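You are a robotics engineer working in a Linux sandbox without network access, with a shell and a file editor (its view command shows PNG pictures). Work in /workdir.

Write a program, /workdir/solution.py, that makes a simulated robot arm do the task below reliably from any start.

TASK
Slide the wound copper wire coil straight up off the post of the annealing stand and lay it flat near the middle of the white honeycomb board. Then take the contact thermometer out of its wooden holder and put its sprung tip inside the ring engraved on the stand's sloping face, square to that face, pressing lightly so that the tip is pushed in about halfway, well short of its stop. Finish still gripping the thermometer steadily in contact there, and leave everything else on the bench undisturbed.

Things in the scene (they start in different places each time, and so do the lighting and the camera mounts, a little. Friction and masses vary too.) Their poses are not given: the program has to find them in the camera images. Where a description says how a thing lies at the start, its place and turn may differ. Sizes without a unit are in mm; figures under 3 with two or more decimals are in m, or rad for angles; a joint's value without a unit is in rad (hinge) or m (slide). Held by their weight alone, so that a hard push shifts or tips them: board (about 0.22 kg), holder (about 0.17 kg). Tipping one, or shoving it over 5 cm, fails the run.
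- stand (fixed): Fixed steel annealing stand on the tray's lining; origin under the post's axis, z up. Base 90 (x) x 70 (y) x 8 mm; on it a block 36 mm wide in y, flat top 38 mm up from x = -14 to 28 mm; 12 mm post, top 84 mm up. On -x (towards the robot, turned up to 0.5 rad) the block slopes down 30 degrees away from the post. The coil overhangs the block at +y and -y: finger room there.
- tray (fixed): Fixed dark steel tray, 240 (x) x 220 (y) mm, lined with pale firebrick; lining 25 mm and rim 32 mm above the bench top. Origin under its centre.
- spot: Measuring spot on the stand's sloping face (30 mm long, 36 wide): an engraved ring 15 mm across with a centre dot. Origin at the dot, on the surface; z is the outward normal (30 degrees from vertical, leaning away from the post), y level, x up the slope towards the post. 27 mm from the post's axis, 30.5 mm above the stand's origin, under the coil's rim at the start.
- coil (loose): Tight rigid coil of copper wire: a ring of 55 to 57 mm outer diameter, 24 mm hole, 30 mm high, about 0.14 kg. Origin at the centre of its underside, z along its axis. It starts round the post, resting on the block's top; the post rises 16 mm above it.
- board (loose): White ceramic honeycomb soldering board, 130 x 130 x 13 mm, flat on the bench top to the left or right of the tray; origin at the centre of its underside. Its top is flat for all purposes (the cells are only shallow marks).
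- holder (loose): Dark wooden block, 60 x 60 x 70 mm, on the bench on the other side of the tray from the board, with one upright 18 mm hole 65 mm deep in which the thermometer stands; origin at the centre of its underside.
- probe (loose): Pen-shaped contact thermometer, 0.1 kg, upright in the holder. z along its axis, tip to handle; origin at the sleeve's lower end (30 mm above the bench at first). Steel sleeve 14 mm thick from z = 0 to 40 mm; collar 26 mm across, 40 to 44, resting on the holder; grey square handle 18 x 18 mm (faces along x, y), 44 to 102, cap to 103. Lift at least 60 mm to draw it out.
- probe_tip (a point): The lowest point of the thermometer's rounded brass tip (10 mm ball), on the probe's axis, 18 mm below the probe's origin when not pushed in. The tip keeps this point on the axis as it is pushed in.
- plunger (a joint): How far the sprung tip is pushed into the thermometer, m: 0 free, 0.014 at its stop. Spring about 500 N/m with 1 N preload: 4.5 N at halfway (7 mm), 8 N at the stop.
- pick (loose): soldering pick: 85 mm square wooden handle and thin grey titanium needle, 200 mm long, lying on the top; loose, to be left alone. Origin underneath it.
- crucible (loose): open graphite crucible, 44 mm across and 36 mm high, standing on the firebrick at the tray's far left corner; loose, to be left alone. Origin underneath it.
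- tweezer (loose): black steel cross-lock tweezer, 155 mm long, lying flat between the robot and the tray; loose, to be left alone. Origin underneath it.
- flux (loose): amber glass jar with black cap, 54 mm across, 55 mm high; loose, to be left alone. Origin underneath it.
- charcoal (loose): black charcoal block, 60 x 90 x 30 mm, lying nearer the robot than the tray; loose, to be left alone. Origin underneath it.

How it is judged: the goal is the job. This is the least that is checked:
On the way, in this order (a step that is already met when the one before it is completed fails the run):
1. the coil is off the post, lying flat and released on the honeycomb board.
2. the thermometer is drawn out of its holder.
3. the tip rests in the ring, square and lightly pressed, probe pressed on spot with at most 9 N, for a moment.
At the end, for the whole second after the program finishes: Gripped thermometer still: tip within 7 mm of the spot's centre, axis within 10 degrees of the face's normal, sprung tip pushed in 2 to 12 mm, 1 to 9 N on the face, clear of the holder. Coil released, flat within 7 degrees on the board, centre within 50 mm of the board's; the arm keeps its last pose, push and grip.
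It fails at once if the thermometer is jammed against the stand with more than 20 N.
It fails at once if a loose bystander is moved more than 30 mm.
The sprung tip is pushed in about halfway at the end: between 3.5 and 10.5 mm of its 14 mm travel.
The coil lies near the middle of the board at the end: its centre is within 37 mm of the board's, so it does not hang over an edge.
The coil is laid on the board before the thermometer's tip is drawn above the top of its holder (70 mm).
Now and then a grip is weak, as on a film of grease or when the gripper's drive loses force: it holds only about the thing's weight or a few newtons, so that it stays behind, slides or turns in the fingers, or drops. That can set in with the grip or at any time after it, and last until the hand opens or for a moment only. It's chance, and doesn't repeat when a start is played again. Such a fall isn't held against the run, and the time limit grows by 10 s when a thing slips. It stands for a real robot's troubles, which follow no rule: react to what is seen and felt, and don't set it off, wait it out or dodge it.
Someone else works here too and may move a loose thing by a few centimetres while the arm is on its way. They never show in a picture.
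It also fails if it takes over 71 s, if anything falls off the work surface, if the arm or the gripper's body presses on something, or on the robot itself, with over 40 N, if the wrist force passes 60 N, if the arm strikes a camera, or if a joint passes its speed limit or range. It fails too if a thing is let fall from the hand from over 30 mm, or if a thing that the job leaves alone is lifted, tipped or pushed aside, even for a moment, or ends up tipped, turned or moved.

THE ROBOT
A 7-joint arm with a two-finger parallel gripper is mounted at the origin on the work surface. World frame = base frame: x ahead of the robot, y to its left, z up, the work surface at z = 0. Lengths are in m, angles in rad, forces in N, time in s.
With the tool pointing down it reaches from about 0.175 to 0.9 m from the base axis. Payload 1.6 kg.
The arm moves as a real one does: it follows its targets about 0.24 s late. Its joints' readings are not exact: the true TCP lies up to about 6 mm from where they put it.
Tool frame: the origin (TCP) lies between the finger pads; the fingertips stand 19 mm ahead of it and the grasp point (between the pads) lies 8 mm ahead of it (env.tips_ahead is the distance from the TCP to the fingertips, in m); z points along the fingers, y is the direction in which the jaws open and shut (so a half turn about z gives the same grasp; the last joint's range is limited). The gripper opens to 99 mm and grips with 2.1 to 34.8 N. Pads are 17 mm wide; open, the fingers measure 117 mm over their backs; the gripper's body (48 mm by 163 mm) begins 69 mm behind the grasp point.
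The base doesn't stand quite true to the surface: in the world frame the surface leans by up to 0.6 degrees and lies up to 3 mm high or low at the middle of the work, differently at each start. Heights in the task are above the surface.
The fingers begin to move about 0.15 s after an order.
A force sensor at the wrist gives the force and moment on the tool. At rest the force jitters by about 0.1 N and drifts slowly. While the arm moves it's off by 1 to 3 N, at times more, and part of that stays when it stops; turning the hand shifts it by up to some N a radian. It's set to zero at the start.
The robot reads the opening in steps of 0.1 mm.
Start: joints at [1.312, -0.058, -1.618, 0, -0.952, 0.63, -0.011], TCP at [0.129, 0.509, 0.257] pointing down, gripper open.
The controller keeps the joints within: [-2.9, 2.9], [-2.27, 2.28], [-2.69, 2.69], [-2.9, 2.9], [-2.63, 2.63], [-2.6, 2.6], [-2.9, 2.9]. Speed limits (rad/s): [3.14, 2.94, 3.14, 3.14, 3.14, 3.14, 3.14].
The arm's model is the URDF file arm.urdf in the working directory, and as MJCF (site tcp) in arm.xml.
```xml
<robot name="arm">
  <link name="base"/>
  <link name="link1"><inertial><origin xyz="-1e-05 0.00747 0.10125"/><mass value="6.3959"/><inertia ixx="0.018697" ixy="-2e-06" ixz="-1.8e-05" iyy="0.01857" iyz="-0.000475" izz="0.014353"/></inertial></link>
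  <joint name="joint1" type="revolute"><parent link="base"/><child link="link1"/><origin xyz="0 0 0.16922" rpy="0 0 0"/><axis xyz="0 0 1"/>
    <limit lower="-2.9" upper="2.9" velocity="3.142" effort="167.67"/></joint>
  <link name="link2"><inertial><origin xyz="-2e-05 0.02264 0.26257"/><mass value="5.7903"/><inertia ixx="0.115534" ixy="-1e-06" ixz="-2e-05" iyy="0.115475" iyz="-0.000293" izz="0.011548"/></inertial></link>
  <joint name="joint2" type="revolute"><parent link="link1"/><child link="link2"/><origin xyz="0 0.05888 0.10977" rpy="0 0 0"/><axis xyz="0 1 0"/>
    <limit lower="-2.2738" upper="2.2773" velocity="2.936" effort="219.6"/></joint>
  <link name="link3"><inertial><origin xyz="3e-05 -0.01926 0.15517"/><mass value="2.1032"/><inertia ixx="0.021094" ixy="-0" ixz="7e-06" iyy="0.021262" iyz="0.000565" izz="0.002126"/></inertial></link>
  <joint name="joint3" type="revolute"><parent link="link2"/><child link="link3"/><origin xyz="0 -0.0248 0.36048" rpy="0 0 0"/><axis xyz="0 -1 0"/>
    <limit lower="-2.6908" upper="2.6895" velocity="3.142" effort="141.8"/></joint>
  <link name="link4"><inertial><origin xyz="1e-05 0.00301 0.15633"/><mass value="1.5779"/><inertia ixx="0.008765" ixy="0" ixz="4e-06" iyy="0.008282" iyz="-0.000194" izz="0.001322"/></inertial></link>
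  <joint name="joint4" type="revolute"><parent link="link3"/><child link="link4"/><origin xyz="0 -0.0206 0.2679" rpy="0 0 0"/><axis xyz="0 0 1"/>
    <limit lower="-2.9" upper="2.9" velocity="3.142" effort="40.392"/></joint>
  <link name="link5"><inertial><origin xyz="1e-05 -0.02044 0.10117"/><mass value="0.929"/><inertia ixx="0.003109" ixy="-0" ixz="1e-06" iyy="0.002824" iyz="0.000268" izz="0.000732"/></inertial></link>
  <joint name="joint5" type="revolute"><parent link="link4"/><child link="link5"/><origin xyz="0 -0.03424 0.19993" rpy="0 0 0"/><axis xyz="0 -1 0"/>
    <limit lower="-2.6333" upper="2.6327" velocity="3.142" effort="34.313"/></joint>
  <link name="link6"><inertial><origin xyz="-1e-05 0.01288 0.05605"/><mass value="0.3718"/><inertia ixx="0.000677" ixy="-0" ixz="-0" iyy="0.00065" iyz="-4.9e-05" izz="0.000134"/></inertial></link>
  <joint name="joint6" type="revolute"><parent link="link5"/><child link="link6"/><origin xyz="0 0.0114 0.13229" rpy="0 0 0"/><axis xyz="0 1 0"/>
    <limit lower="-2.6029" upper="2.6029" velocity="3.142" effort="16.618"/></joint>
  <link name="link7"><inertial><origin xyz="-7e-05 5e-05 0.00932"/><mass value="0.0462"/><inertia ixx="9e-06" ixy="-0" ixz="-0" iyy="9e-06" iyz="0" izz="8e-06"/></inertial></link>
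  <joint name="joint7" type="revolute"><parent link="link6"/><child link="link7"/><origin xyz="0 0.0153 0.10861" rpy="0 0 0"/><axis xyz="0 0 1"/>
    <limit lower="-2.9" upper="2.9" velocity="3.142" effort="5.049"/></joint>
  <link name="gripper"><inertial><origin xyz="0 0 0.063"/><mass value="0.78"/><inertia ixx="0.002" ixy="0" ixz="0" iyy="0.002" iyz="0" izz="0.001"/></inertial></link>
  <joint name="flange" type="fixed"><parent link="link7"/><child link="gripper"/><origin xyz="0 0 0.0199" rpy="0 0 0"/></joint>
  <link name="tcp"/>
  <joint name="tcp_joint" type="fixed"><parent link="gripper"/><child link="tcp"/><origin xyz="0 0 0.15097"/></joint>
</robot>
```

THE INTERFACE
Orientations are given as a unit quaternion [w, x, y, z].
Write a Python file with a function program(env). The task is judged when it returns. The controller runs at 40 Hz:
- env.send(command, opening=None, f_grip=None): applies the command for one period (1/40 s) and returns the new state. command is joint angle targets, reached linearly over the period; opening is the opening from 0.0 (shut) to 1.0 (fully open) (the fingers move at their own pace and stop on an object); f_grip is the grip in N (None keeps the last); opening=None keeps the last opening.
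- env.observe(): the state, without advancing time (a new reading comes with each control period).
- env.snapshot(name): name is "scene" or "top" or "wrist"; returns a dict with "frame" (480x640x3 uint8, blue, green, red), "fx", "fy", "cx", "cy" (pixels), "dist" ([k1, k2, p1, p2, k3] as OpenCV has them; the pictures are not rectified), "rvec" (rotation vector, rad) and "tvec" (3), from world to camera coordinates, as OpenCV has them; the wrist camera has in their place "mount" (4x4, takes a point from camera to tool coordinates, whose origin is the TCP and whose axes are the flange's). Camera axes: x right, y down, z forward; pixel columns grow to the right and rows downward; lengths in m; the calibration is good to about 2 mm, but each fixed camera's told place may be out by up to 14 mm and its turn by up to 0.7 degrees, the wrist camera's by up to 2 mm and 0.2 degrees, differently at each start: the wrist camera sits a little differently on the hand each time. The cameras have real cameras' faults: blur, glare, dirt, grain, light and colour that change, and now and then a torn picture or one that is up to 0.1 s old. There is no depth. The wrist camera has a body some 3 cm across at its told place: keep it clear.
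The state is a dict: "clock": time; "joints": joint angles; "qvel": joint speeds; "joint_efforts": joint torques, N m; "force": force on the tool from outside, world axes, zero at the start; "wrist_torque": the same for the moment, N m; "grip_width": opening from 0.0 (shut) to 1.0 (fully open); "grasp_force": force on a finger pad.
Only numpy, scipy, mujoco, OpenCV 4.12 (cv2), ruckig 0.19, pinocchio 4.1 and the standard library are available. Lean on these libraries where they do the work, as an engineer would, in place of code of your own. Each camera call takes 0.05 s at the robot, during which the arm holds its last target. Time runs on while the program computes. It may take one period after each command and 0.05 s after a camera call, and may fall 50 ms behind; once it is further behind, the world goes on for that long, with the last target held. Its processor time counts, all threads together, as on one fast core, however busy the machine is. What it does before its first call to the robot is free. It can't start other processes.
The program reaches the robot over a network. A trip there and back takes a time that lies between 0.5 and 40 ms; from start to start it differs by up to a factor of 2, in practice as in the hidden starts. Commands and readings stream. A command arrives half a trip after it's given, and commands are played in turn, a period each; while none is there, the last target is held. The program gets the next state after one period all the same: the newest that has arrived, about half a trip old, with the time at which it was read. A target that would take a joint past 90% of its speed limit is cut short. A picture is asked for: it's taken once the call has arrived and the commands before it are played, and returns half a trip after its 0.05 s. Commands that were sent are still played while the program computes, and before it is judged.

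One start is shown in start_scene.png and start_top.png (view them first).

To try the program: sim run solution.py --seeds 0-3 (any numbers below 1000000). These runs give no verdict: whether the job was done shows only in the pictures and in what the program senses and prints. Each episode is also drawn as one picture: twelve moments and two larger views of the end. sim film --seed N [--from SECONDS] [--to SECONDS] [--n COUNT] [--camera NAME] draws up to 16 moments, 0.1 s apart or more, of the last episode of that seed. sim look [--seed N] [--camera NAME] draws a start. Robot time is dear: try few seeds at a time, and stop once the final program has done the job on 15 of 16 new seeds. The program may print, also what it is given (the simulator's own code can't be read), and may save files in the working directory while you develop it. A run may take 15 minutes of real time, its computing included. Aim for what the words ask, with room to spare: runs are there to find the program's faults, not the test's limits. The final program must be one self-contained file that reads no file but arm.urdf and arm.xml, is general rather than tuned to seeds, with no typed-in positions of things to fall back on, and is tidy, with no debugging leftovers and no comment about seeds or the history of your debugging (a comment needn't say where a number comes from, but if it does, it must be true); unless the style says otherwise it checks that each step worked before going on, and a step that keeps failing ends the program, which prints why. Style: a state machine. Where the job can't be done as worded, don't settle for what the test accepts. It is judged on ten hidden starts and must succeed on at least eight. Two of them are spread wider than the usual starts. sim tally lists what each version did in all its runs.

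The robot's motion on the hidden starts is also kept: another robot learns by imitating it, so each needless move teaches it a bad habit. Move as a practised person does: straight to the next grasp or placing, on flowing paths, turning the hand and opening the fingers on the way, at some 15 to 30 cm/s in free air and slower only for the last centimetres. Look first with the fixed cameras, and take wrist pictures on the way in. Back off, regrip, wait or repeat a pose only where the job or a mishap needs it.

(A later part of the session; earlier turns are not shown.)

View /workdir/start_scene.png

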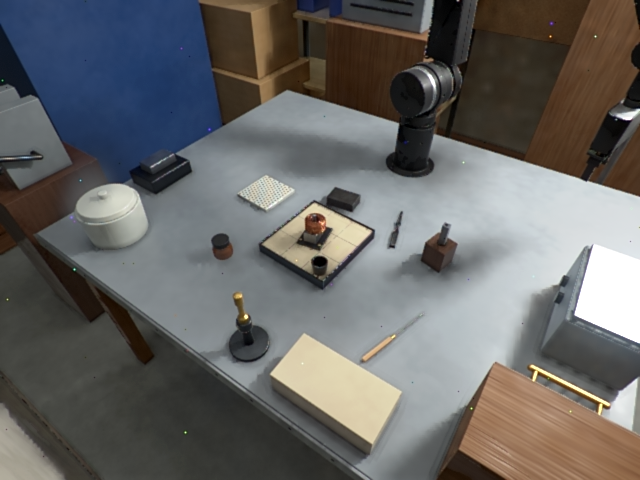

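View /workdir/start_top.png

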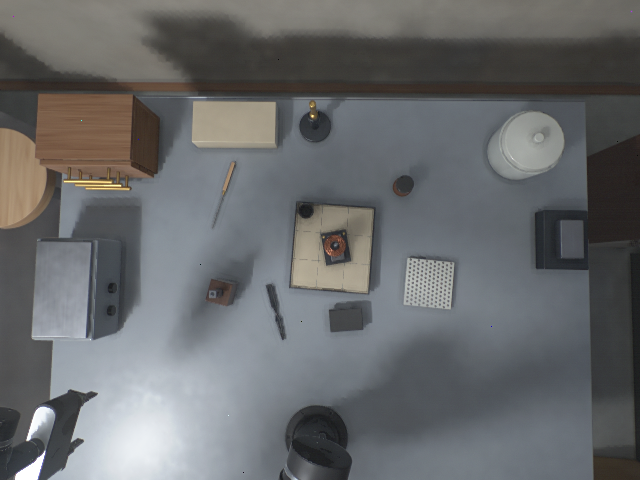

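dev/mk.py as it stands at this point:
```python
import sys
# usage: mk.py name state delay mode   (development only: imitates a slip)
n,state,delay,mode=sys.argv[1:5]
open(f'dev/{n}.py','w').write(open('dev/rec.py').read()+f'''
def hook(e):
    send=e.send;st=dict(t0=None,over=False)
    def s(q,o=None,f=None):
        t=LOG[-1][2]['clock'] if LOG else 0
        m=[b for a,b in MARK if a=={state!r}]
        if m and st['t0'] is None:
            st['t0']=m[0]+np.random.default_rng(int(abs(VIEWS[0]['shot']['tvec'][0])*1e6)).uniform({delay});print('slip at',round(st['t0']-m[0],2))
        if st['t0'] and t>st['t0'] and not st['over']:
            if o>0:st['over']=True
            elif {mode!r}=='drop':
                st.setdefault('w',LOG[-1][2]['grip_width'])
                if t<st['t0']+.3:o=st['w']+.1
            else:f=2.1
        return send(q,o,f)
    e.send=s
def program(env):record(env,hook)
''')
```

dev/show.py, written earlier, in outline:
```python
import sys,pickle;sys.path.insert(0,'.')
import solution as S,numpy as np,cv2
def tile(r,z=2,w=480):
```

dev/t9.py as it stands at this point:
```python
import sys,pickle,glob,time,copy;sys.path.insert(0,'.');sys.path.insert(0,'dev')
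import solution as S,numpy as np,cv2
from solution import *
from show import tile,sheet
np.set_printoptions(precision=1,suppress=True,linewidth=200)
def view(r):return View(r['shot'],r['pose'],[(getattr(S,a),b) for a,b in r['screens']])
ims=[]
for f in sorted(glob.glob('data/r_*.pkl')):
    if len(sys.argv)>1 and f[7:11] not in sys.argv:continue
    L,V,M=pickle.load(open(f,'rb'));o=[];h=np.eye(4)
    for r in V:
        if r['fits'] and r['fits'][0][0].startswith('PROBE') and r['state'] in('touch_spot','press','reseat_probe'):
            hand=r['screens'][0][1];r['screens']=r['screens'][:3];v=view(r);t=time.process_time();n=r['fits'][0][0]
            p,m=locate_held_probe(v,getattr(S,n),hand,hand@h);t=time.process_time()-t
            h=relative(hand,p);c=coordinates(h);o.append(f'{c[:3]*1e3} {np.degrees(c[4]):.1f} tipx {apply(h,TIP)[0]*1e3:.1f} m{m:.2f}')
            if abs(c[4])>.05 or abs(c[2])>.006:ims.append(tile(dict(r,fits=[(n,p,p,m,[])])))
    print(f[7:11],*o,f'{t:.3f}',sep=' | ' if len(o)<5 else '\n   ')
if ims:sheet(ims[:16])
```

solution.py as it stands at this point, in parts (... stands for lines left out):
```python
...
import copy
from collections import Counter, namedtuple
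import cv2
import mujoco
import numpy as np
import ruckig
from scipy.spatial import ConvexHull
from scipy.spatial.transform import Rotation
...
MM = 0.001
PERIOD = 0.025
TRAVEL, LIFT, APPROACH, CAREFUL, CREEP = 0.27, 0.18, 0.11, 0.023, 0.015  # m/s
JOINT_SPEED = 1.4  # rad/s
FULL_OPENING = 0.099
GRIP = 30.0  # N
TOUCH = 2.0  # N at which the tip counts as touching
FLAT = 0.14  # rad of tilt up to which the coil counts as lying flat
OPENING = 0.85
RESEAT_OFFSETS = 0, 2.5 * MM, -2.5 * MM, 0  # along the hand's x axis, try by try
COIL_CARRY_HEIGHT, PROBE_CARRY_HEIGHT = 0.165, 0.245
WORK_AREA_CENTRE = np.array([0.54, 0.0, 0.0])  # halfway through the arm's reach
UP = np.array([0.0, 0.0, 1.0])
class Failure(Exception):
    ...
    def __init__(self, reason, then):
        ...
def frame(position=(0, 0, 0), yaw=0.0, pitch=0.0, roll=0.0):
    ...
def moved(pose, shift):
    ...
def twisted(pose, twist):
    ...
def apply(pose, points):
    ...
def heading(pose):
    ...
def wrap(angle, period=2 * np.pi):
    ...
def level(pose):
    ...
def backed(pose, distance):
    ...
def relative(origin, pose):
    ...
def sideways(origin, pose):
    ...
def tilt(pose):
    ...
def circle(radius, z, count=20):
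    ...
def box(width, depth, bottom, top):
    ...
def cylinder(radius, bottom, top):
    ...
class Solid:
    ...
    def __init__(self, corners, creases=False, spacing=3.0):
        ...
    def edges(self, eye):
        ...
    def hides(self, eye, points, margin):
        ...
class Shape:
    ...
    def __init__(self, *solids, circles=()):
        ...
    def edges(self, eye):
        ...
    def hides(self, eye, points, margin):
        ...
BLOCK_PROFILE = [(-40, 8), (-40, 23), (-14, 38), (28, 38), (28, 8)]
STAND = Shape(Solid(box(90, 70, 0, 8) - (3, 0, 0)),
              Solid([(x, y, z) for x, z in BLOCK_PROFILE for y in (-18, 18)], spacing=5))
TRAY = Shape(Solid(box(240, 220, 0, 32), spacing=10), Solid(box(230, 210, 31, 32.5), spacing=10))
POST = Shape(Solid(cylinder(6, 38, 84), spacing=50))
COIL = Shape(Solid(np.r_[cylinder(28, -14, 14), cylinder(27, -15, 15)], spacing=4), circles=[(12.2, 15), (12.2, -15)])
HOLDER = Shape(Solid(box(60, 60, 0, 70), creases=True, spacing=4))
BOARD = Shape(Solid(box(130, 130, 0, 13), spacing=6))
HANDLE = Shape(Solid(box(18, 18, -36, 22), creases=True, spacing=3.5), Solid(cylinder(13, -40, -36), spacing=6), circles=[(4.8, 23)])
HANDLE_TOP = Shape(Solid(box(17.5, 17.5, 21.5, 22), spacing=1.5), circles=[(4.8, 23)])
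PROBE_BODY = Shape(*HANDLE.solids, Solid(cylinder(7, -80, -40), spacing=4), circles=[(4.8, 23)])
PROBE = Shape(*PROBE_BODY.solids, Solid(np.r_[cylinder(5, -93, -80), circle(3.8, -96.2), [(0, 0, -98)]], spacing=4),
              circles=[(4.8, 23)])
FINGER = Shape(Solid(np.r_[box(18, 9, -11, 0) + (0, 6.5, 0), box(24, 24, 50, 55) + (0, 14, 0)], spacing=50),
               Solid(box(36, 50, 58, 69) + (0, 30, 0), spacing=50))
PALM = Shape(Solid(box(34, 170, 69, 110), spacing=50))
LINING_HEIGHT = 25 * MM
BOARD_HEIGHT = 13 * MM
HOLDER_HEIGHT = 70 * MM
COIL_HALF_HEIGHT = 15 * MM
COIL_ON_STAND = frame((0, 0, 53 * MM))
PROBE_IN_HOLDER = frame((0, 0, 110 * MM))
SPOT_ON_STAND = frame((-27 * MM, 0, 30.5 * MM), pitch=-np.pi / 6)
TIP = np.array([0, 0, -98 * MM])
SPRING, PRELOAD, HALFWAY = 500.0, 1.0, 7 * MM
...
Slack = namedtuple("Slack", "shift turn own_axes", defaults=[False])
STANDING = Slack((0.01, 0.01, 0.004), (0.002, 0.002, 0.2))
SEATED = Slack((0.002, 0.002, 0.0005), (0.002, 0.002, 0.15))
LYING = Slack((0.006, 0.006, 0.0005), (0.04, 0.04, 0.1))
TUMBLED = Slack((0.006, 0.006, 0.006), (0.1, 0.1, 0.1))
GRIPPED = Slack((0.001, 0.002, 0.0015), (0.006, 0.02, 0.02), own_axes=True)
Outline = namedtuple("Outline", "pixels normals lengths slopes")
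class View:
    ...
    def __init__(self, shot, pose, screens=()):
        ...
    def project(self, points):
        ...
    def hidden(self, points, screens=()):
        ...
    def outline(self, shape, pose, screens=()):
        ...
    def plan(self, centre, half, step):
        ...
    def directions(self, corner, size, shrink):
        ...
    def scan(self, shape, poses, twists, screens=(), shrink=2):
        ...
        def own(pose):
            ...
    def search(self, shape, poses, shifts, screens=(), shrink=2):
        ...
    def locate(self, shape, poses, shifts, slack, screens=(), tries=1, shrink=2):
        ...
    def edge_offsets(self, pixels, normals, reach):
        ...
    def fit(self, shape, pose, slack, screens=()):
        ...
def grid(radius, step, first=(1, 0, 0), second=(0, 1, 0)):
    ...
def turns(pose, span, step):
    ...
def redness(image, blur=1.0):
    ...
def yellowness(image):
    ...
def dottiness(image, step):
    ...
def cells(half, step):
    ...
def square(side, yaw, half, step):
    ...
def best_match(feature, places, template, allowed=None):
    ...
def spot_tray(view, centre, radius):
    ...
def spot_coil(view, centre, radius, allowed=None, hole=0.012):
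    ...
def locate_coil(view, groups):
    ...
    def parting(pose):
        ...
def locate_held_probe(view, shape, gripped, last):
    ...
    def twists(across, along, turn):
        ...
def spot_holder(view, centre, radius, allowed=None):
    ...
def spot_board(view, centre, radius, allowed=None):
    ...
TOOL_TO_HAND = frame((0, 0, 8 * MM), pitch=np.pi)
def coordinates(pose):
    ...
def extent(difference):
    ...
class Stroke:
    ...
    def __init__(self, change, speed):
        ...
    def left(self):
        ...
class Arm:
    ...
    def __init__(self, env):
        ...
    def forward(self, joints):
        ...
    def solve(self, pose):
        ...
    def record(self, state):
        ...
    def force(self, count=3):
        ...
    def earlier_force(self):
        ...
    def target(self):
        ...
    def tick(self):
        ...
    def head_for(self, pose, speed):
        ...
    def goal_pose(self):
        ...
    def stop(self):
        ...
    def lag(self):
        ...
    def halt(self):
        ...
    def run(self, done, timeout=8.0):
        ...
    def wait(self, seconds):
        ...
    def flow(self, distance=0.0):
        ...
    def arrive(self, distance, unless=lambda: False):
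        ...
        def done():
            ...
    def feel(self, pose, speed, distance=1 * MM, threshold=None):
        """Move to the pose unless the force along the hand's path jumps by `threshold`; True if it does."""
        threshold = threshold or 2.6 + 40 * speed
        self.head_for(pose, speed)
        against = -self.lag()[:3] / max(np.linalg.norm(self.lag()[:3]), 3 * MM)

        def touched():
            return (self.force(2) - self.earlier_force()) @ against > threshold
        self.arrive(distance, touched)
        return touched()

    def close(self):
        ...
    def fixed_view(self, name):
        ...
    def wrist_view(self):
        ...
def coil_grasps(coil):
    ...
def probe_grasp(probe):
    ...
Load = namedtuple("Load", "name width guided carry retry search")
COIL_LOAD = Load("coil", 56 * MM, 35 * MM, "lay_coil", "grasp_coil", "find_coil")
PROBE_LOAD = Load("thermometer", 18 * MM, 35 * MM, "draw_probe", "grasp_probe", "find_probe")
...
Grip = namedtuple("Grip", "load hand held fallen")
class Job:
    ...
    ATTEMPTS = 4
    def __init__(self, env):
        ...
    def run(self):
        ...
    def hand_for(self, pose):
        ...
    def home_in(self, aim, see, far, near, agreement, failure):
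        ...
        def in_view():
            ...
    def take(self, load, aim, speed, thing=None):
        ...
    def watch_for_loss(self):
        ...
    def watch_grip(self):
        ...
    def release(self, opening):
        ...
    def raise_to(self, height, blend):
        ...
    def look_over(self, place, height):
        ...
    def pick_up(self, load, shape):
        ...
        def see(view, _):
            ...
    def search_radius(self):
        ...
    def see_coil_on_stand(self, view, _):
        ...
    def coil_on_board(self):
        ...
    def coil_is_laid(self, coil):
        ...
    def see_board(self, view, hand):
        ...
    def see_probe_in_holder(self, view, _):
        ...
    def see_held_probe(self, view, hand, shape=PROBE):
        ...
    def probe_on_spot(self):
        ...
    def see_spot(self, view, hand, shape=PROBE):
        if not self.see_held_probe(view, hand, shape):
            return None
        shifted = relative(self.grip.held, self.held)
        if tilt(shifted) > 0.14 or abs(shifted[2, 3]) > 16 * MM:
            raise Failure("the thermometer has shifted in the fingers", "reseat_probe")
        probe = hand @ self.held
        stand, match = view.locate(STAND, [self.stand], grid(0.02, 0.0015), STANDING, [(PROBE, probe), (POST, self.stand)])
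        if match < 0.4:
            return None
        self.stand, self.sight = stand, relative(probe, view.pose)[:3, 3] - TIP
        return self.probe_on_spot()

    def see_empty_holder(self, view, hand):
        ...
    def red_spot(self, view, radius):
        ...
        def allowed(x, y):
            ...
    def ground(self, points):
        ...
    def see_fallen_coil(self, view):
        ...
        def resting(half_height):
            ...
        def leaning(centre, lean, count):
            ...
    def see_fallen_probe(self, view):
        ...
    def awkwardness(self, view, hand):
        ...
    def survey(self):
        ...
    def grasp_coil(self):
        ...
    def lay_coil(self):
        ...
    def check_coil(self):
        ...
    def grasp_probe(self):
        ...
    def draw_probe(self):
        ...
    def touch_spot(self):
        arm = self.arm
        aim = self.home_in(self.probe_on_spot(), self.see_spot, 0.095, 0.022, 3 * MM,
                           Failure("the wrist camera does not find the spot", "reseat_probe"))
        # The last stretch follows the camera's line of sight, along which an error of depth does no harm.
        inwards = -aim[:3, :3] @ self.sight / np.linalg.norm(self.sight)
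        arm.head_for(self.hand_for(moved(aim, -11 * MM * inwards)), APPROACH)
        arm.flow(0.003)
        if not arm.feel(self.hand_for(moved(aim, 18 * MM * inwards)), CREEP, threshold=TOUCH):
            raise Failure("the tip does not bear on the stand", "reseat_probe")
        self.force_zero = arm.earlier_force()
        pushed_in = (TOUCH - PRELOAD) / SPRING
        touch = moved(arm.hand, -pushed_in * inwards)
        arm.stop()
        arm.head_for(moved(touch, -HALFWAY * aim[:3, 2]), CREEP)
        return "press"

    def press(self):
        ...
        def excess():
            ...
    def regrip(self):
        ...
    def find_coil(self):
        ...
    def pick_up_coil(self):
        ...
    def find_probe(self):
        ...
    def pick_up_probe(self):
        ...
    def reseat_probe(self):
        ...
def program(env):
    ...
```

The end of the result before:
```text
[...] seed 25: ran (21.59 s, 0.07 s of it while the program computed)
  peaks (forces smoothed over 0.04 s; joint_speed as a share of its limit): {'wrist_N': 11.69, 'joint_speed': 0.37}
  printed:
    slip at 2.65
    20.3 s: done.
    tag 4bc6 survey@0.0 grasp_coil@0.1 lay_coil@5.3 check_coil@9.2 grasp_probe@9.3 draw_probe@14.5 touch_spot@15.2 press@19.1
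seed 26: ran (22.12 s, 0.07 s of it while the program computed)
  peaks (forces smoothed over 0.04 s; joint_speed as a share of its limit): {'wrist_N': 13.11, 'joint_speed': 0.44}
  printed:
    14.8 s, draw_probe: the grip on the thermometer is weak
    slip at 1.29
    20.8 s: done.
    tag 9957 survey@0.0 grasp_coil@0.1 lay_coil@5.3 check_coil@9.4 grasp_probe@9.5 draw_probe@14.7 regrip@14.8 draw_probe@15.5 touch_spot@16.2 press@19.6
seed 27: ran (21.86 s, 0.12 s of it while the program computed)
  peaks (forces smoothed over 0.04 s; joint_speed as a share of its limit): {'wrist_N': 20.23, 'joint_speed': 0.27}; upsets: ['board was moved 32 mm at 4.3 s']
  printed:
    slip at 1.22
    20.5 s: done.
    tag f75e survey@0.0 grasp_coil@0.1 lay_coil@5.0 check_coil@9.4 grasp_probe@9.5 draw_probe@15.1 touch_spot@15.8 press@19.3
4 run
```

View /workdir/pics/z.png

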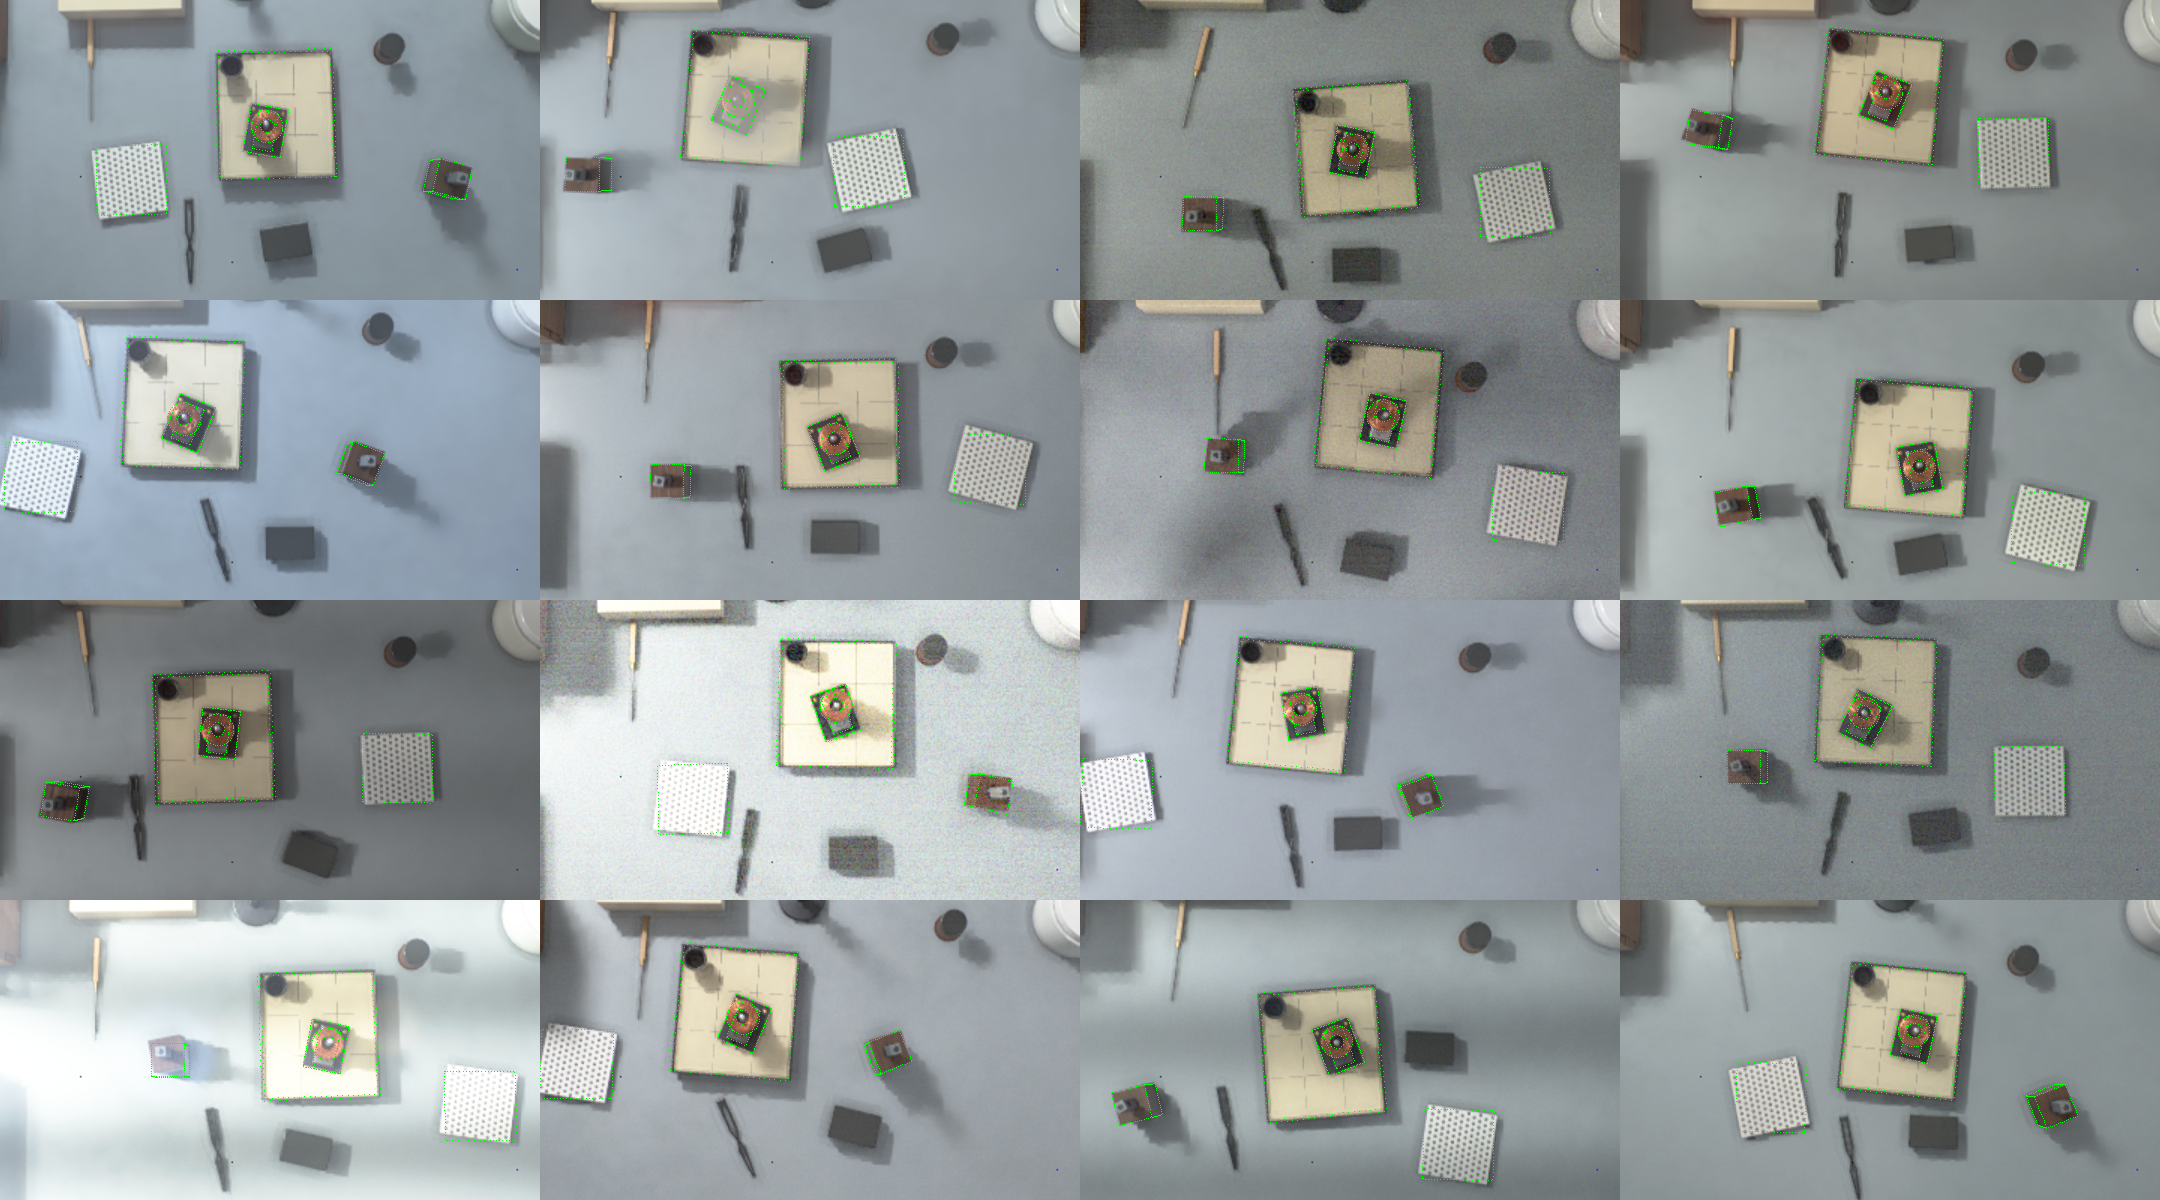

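```bash
cd /workdir; sed -i 's/threshold or 2.6 + 40/threshold or 2.0 + 45/' solution.py; python dev/show.py 1108:16:30 4bc6:16:30; cp pics/z.png pics/p.png; python dev/mk.py dp touch_spot 0.5,2.5 drop; (cat dev/rec.py; cat <<'E'
orig=S.Job.press
def press(self):
    if not self.failures['press']:raise S.Failure('test','reseat_probe')
    return orig(self)
S.Job.press=press
E
) > dev/rs.py; sim run dev/rs.py --seeds 28-30 | grep -v drawn; sim run dev/dp.py --seeds 31-34 | grep -v drawn
```

View /workdir/pics/p.png

```text
1108 17.62 PROBE [507.3  40.8 235.4] [ 13.3 -32.3   0.4] 0.42 | STAND [634.3  46.3  22.7] [15.4 -0.   0. ] 0.69 |
1108 18.08 PROBE [523.   15.4 205.2] [ 15.3 -34.6  -0.1] 0.39 | STAND [634.8  47.1  22.4] [15.8  0.   0. ] 0.68 |
1108 20.72 PROBE_BODY [562.9  28.7 132.5] [ 16.  -22.6   0.2] 0.55 | STAND [633.4  47.3  22.3] [15.8  0.   0. ] 0.82 |
1108 21.4 PROBE [552.   25.7 149.4] [ 15.5 -27.8   0.2] 0.61 | STAND [633.7  47.4  22.1] [15.8  0.   0. ] 0.77 |
1108 21.73 PROBE [549.8  24.2 155.3] [ 15.4 -29.7   0.2] 0.60 | STAND [634.9  47.7  22.3] [15.9  0.   0. ] 0.76 |
1108 24.09 PROBE_BODY [564.9  27.8 133.1] [ 15.7 -29.9   0.1] 0.69 | STAND [634.   47.8  21.7] [15.8  0.   0. ] 0.71 |
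4bc6 17.12 PROBE [524.5 -65.8 223.2] [ 21.4 -26.5   0.1] 0.55 | STAND [634.5 -51.6  23.9] [22.2  0.  -0. ] 0.60 |
4bc6 17.61 PROBE [533.7 -91.5 195.2] [ 22.3 -29.3  -0. ] 0.52 | STAND [632.3 -50.7  21.1] [22.3  0.  -0. ] 0.73 |
4bc6 19.88 PROBE_BODY [564.8 -78.4 132. ] [ 22.5 -29.6  -0.1] 0.50 | STAND [633.4 -49.5  20.6] [22.5  0.   0. ] 0.80 |
seed 28: ran (35.8 s, 0.07 s of it while the program computed)
  peaks (forces smoothed over 0.04 s; joint_speed as a share of its limit): {'wrist_N': 19.22, 'joint_speed': 0.42}
  printed:
    14.9 s, draw_probe: the grip on the thermometer is weak
    19.7 s, press: test
    34.5 s: done.
    tag faa5 survey@0.0 grasp_coil@0.1 lay_coil@5.2 check_coil@9.5 grasp_probe@9.6 draw_probe@14.8 regrip@14.9 draw_probe@15.5 touch_spot@16.2 press@19.7 reseat_probe@19.7 grasp_probe@26.1 draw_probe@28.8 touch_spot@29.5 press@33.1
seed 29: ran (36.29 s, 0.13 s of it while the program computed)
  peaks (forces smoothed over 0.04 s; joint_speed as a share of its limit): {'wrist_N': 17.22, 'joint_speed': 0.24}
  printed:
    19.5 s, press: test
    35.0 s: done.
    tag feaa survey@0.0 grasp_coil@0.1 lay_coil@5.1 check_coil@9.7 grasp_probe@9.8 draw_probe@15.2 touch_spot@15.9 press@19.5 reseat_probe@19.5 grasp_probe@26.0 draw_probe@28.8 touch_spot@29.6 press@33.4
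seed 30: ran (34.77 s)
  peaks (forces smoothed over 0.04 s; joint_speed as a share of its limit): {'wrist_N': 14.61, 'joint_speed': 0.25}
  printed:
    18.9 s, press: test
    33.4 s: done.
    tag cb88 survey@0.0 grasp_coil@0.1 lay_coil@5.3 check_coil@9.6 grasp_probe@9.7 draw_probe@14.9 touch_spot@15.7 press@18.9 reseat_probe@18.9 grasp_probe@25.3 draw_probe@28.0 touch_spot@28.8 press@31.9
3 run
seed 31: ran (31.94 s, 2.48 s of it while the program computed)
  peaks (forces smoothed over 0.04 s; joint_speed as a share of its limit): {'wrist_N': 15.76, 'joint_speed': 0.43}; upsets: ['board was moved 18 mm at 7.1 s']
  printed:
    slip at 1.79
    18.3 s, touch_spot: the thermometer slipped out of the fingers
    23.8 s, pick_up_probe: the thermometer is not where it seemed
    25.0 s, find_probe: the thermometer is not to be seen
    26.6 s, find_probe: the thermometer is not to be seen
    28.4 s, find_probe: the thermometer is not to be seen
    30.1 s, find_probe: the thermometer is not to be seen
    Giving up: find_probe keeps failing.
    tag dd45 survey@0.0 grasp_coil@0.1 lay_coil@5.4 check_coil@9.8 grasp_probe@9.9 draw_probe@15.1 touch_spot@15.9 find_probe@18.3 pick_up_probe@19.5 find_probe@23.8 find_probe@25.0 find_probe@26.6 find_probe@28.4
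seed 32: ran (45.72 s, 2.58 s of it while the program computed)
  peaks (forces smoothed over 0.04 s; joint_speed as a share of its limit): {'wrist_N': 14.73, 'joint_speed': 0.45}
  printed:
    slip at 0.6
    16.2 s, touch_spot: the thermometer slipped out of the fingers
    23.2 s, pick_up_probe: the fingers met something on the way to the thermometer
    29.7 s, pick_up_probe: the thermometer is not where it seemed
    36.5 s, pick_up_probe: the thermometer is not where it seemed
    38.0 s, find_probe: the thermometer is not to be seen
    44.4 s, pick_up_probe: the fingers met something on the way to the thermometer
    Giving up: pick_up_probe keeps failing.
    tag 14ec survey@0.0 grasp_coil@0.1 lay_coil@5.0 check_coil@9.1 grasp_probe@9.2 draw_probe@14.2 touch_spot@15.0 find_probe@16.2 pick_up_probe@17.3 find_probe@23.2 pick_up_probe@24.6 find_probe@29.7 pick_up_probe@31.9 find_probe@36.5 find_probe@38.0 pick_up_probe@39.7
seed 33: stopped at 21.99 s: the force at the wrist passed 60 N (21.99 s, 0.54 s of it while the program computed)
  peaks (forces smoothed over 0.04 s; joint_speed as a share of its limit): {'wrist_N': 61.77, 'joint_speed': 0.39}; upsets: ['board was moved 18 mm at 7.0 s']
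  printed:
    slip at 1.51
    17.8 s, touch_spot: the thermometer has shifted in the fingers
    17.8 s, reseat_probe: the thermometer slipped out of the fingers
    tag f26f survey@0.0 grasp_coil@0.1 lay_coil@5.4 check_coil@9.6 grasp_probe@9.7 draw_probe@14.8 touch_spot@15.6 reseat_probe@17.8 find_probe@17.8 pick_up_probe@19.0
seed 34: ran (39.16 s, 2.73 s of it while the program computed)
  peaks (forces smoothed over 0.04 s; joint_speed as a share of its limit): {'wrist_N': 18.58, 'joint_speed': 0.45}
  printed:
    16.0 s, draw_probe: the grip on the thermometer is weak
    16.1 s, regrip: the thermometer slipped out of the fingers
    slip at 2.14
    22.9 s, touch_spot: the thermometer slipped out of the fingers
    30.3 s, pick_up_probe: the fingers met something on the way to the thermometer
    31.8 s, find_probe: the thermometer is not to be seen
    33.8 s, find_probe: the thermometer is not to be seen
    35.5 s, find_probe: the thermometer is not to be seen
    37.2 s, find_probe: the thermometer is not to be seen
    Giving up: find_probe keeps failing.
    tag 937e survey@0.0 grasp_coil@0.1 lay_coil@5.6 check_coil@10.0 grasp_probe@10.1 draw_probe@15.5 regrip@16.0 find_probe@16.1 grasp_probe@17.1 draw_probe@19.4 touch_spot@20.1 find_probe@22.9 pick_up_probe@24.1 find_probe@30.3 find_probe@31.8 find_probe@33.8 find_probe@35.5
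4 run
```

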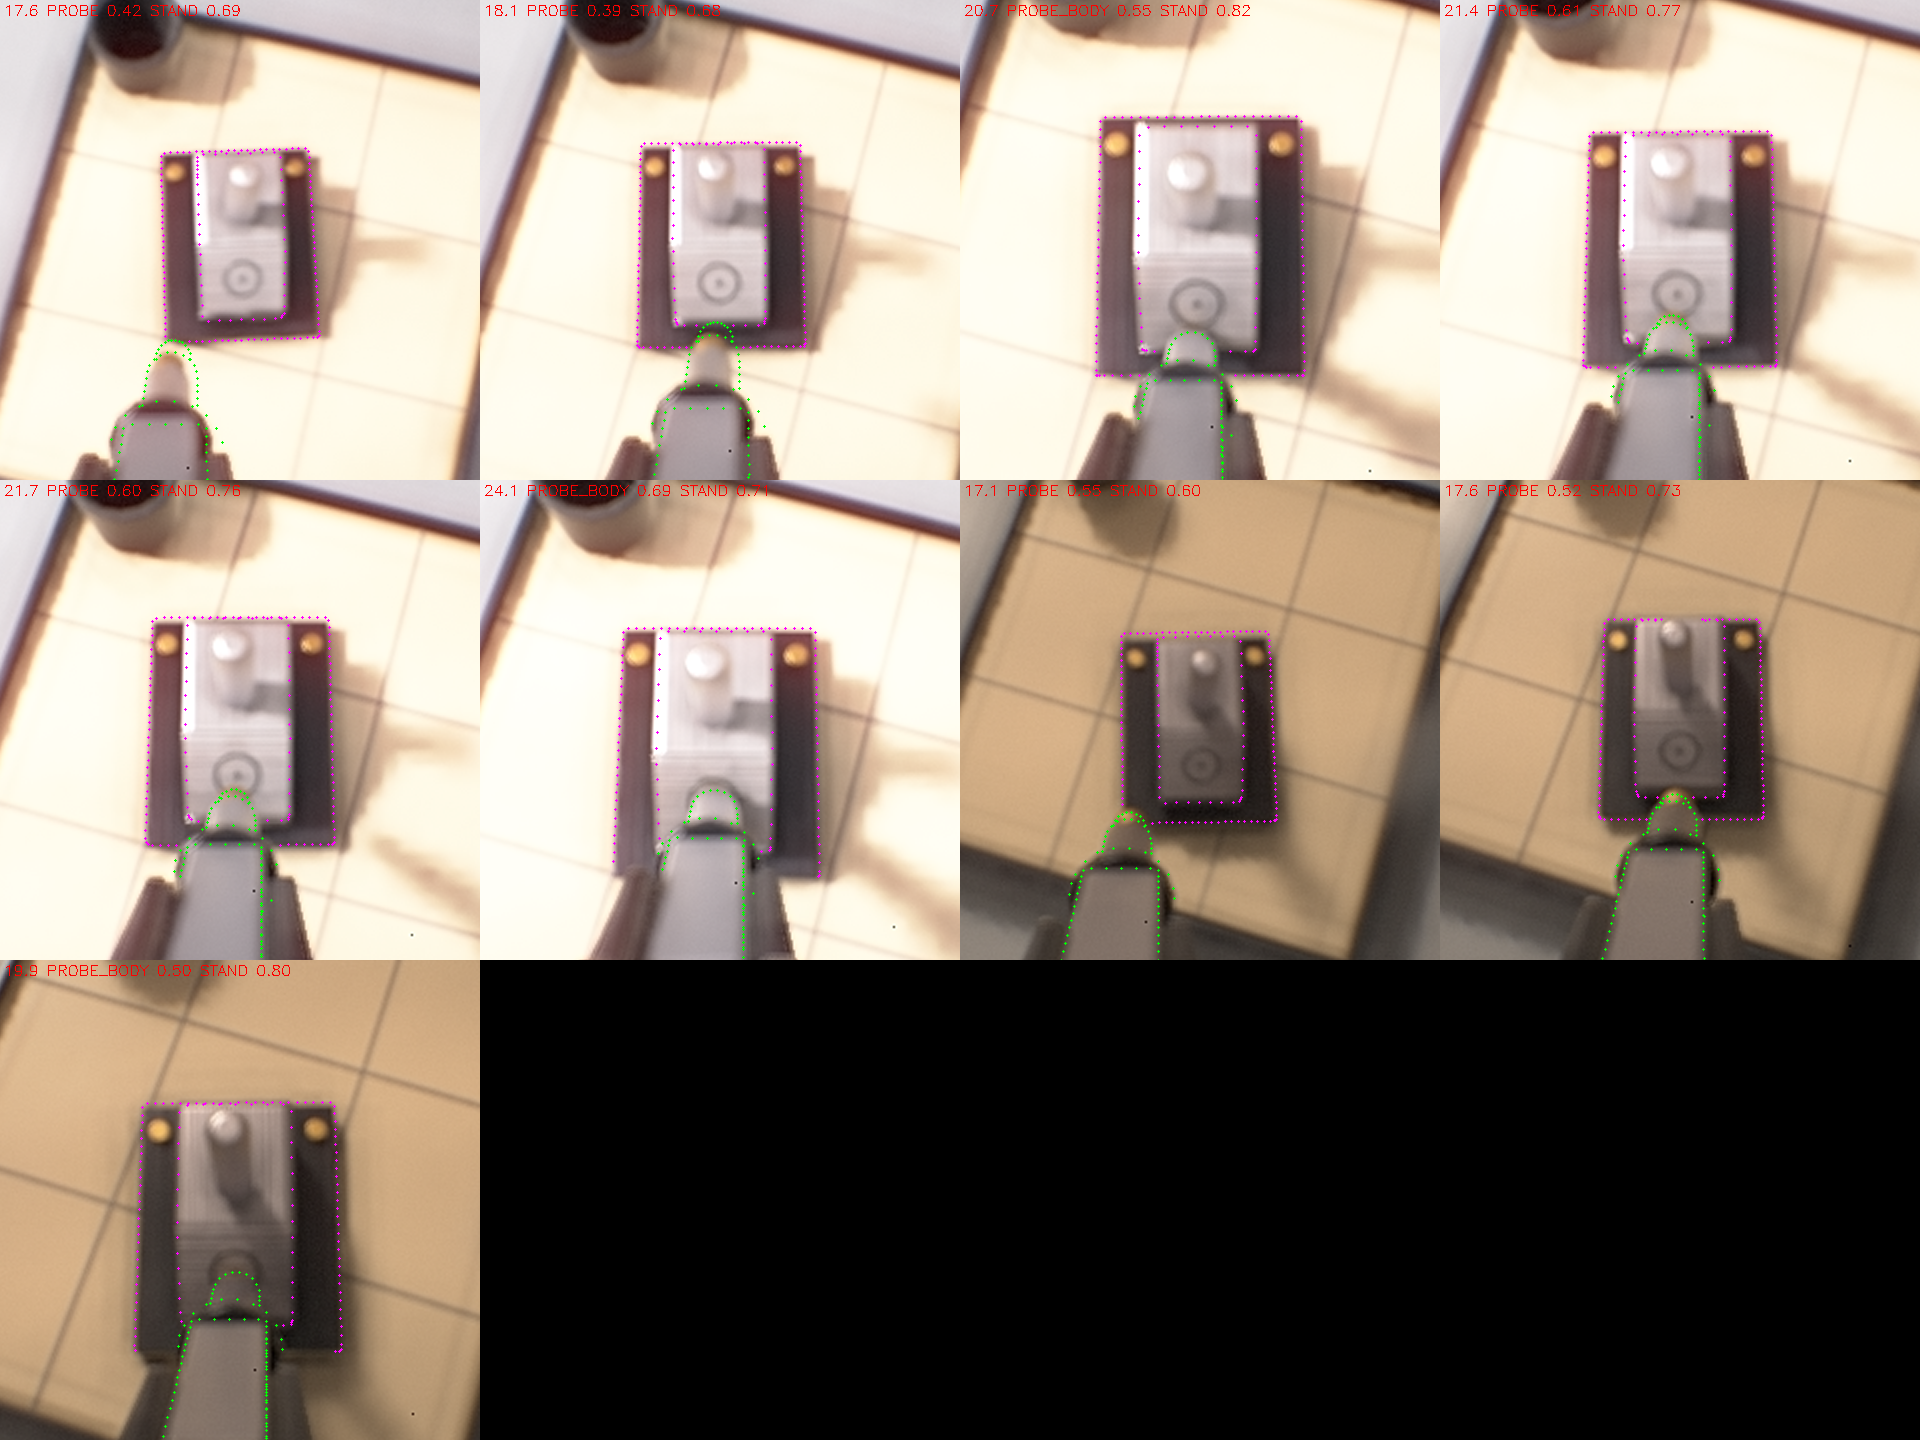

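```bash
cd /workdir; python - <<'E'
import sys,pickle;sys.path.insert(0,'.');sys.path.insert(0,'dev')
import numpy as np,cv2,solution as S
from show import sheet
np.set_printoptions(precision=1,suppress=True)
ims=[]
for t in('dd45','14ec','f26f','937e'):
    L,V,M=pickle.load(open(f'data/r_{t}.pkl','rb'))
    R=[r for r in V if r['state']=='find_probe' and r['t']>17.15]
    for r in (R[:2]+[r for r in V if r['state']=='pick_up_probe'][:2])[:3]:
        v=S.View(r['shot'],r['pose']);im=v.image.copy();F=[f for f in r['fits'] if f[0]=='PROBE']
        if F:
            f=max(F,key=lambda f:f[3]);print(t,r['t'],f[2][:3,3]*1e3,np.degrees(S.tilt(f[2])),f[3])
            o=v.outline(S.PROBE,f[2])
            for u in o[0]:cv2.circle(im,tuple(u.round().astype(int)),0,(0,255,0))
        ims.append(im)
sheet(ims,3)
E
python dev/t9.py 1108
```

```bash
cd /workdir; python - <<'E'
import sys,pickle;sys.path.insert(0,'.');sys.path.insert(0,'dev')
import numpy as np,cv2,solution as S
from show import sheet
ims=[]
for t in('dd45','14ec','f26f','937e'):
    L,V,M=pickle.load(open(f'data/r_{t}.pkl','rb'))
    R=[r for r in V if r['state']=='find_probe' and r['t']>17.15]
    for r in (R[:2]+[r for r in V if r['state']=='pick_up_probe'][:2])[:3]:
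        v=S.View(r['shot'],r['pose']);im=v.image.copy();F=[f for f in r['fits'] if f[0]=='PROBE']
        if F:
            f=max(F,key=lambda f:f[3]);o=v.outline(S.PROBE,f[2])
            for u in o[0]:cv2.circle(im,tuple(u.round().astype(int)),0,(0,255,0))
        ims.append(im)
sheet(ims,3,'pics/p.png')
E
```

View /workdir/pics/p.png

```text
dd45 19.3917 [559.4  38.7  35.5] 79.7715669971862 0.5287984476852657
dd45 24.95 [606.5  68.8  11.7] 90.11426488521991 0.46794859845655995
dd45 20.7917 [543.3  40.1  35.5] 79.77357428480728 0.3689251653708359
14ec 17.2417 [520.7  58.6  38.3] 90.86004818966215 0.5157636207394175
14ec 24.5333 [391.2   0.5  14.7] 100.65889413456517 0.5478795897817842
14ec 19.5833 [516.1  53.8  38.3] 90.86097226100435 0.3309269418519731
f26f 18.8833 [ 605.  -116.    10.1] 100.18382227176332 0.5849239801524874
f26f 18.8833 [ 605.8 -116.1   10.1] 99.77784880711302 0.6161191520682374
f26f 21.075 [ 600.5 -111.9   10.1] 100.40653544028424 0.36801020535511286
937e 23.9833 [679.5 -51.4  10.4] 80.19244052484899 0.5522373651653565
937e 31.7 [659.7 -44.8  11.2] 79.07221431816065 0.4591410081322054
937e 26.7 [681.1 -45.2  10.4] 80.35289624798924 0.46002571989863145
1108
   [-0.4 -0.6 14.9] -5.7 tipx 9.4 m0.42
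   [-0.6 -0.5 15.4] -6.1 tipx 9.8 m0.39
   [-2.8  1.2 -1.2] 1.3 tipx -5.0 m0.55
   [-2.8  1.7 -1.3] 1.3 tipx -5.1 m0.61
   [-2.9  1.7 -1.5] 1.3 tipx -5.2 m0.60
   [-3.2  1.7 -1.4] 1.5 tipx -5.7 m0.69
   0.025
```

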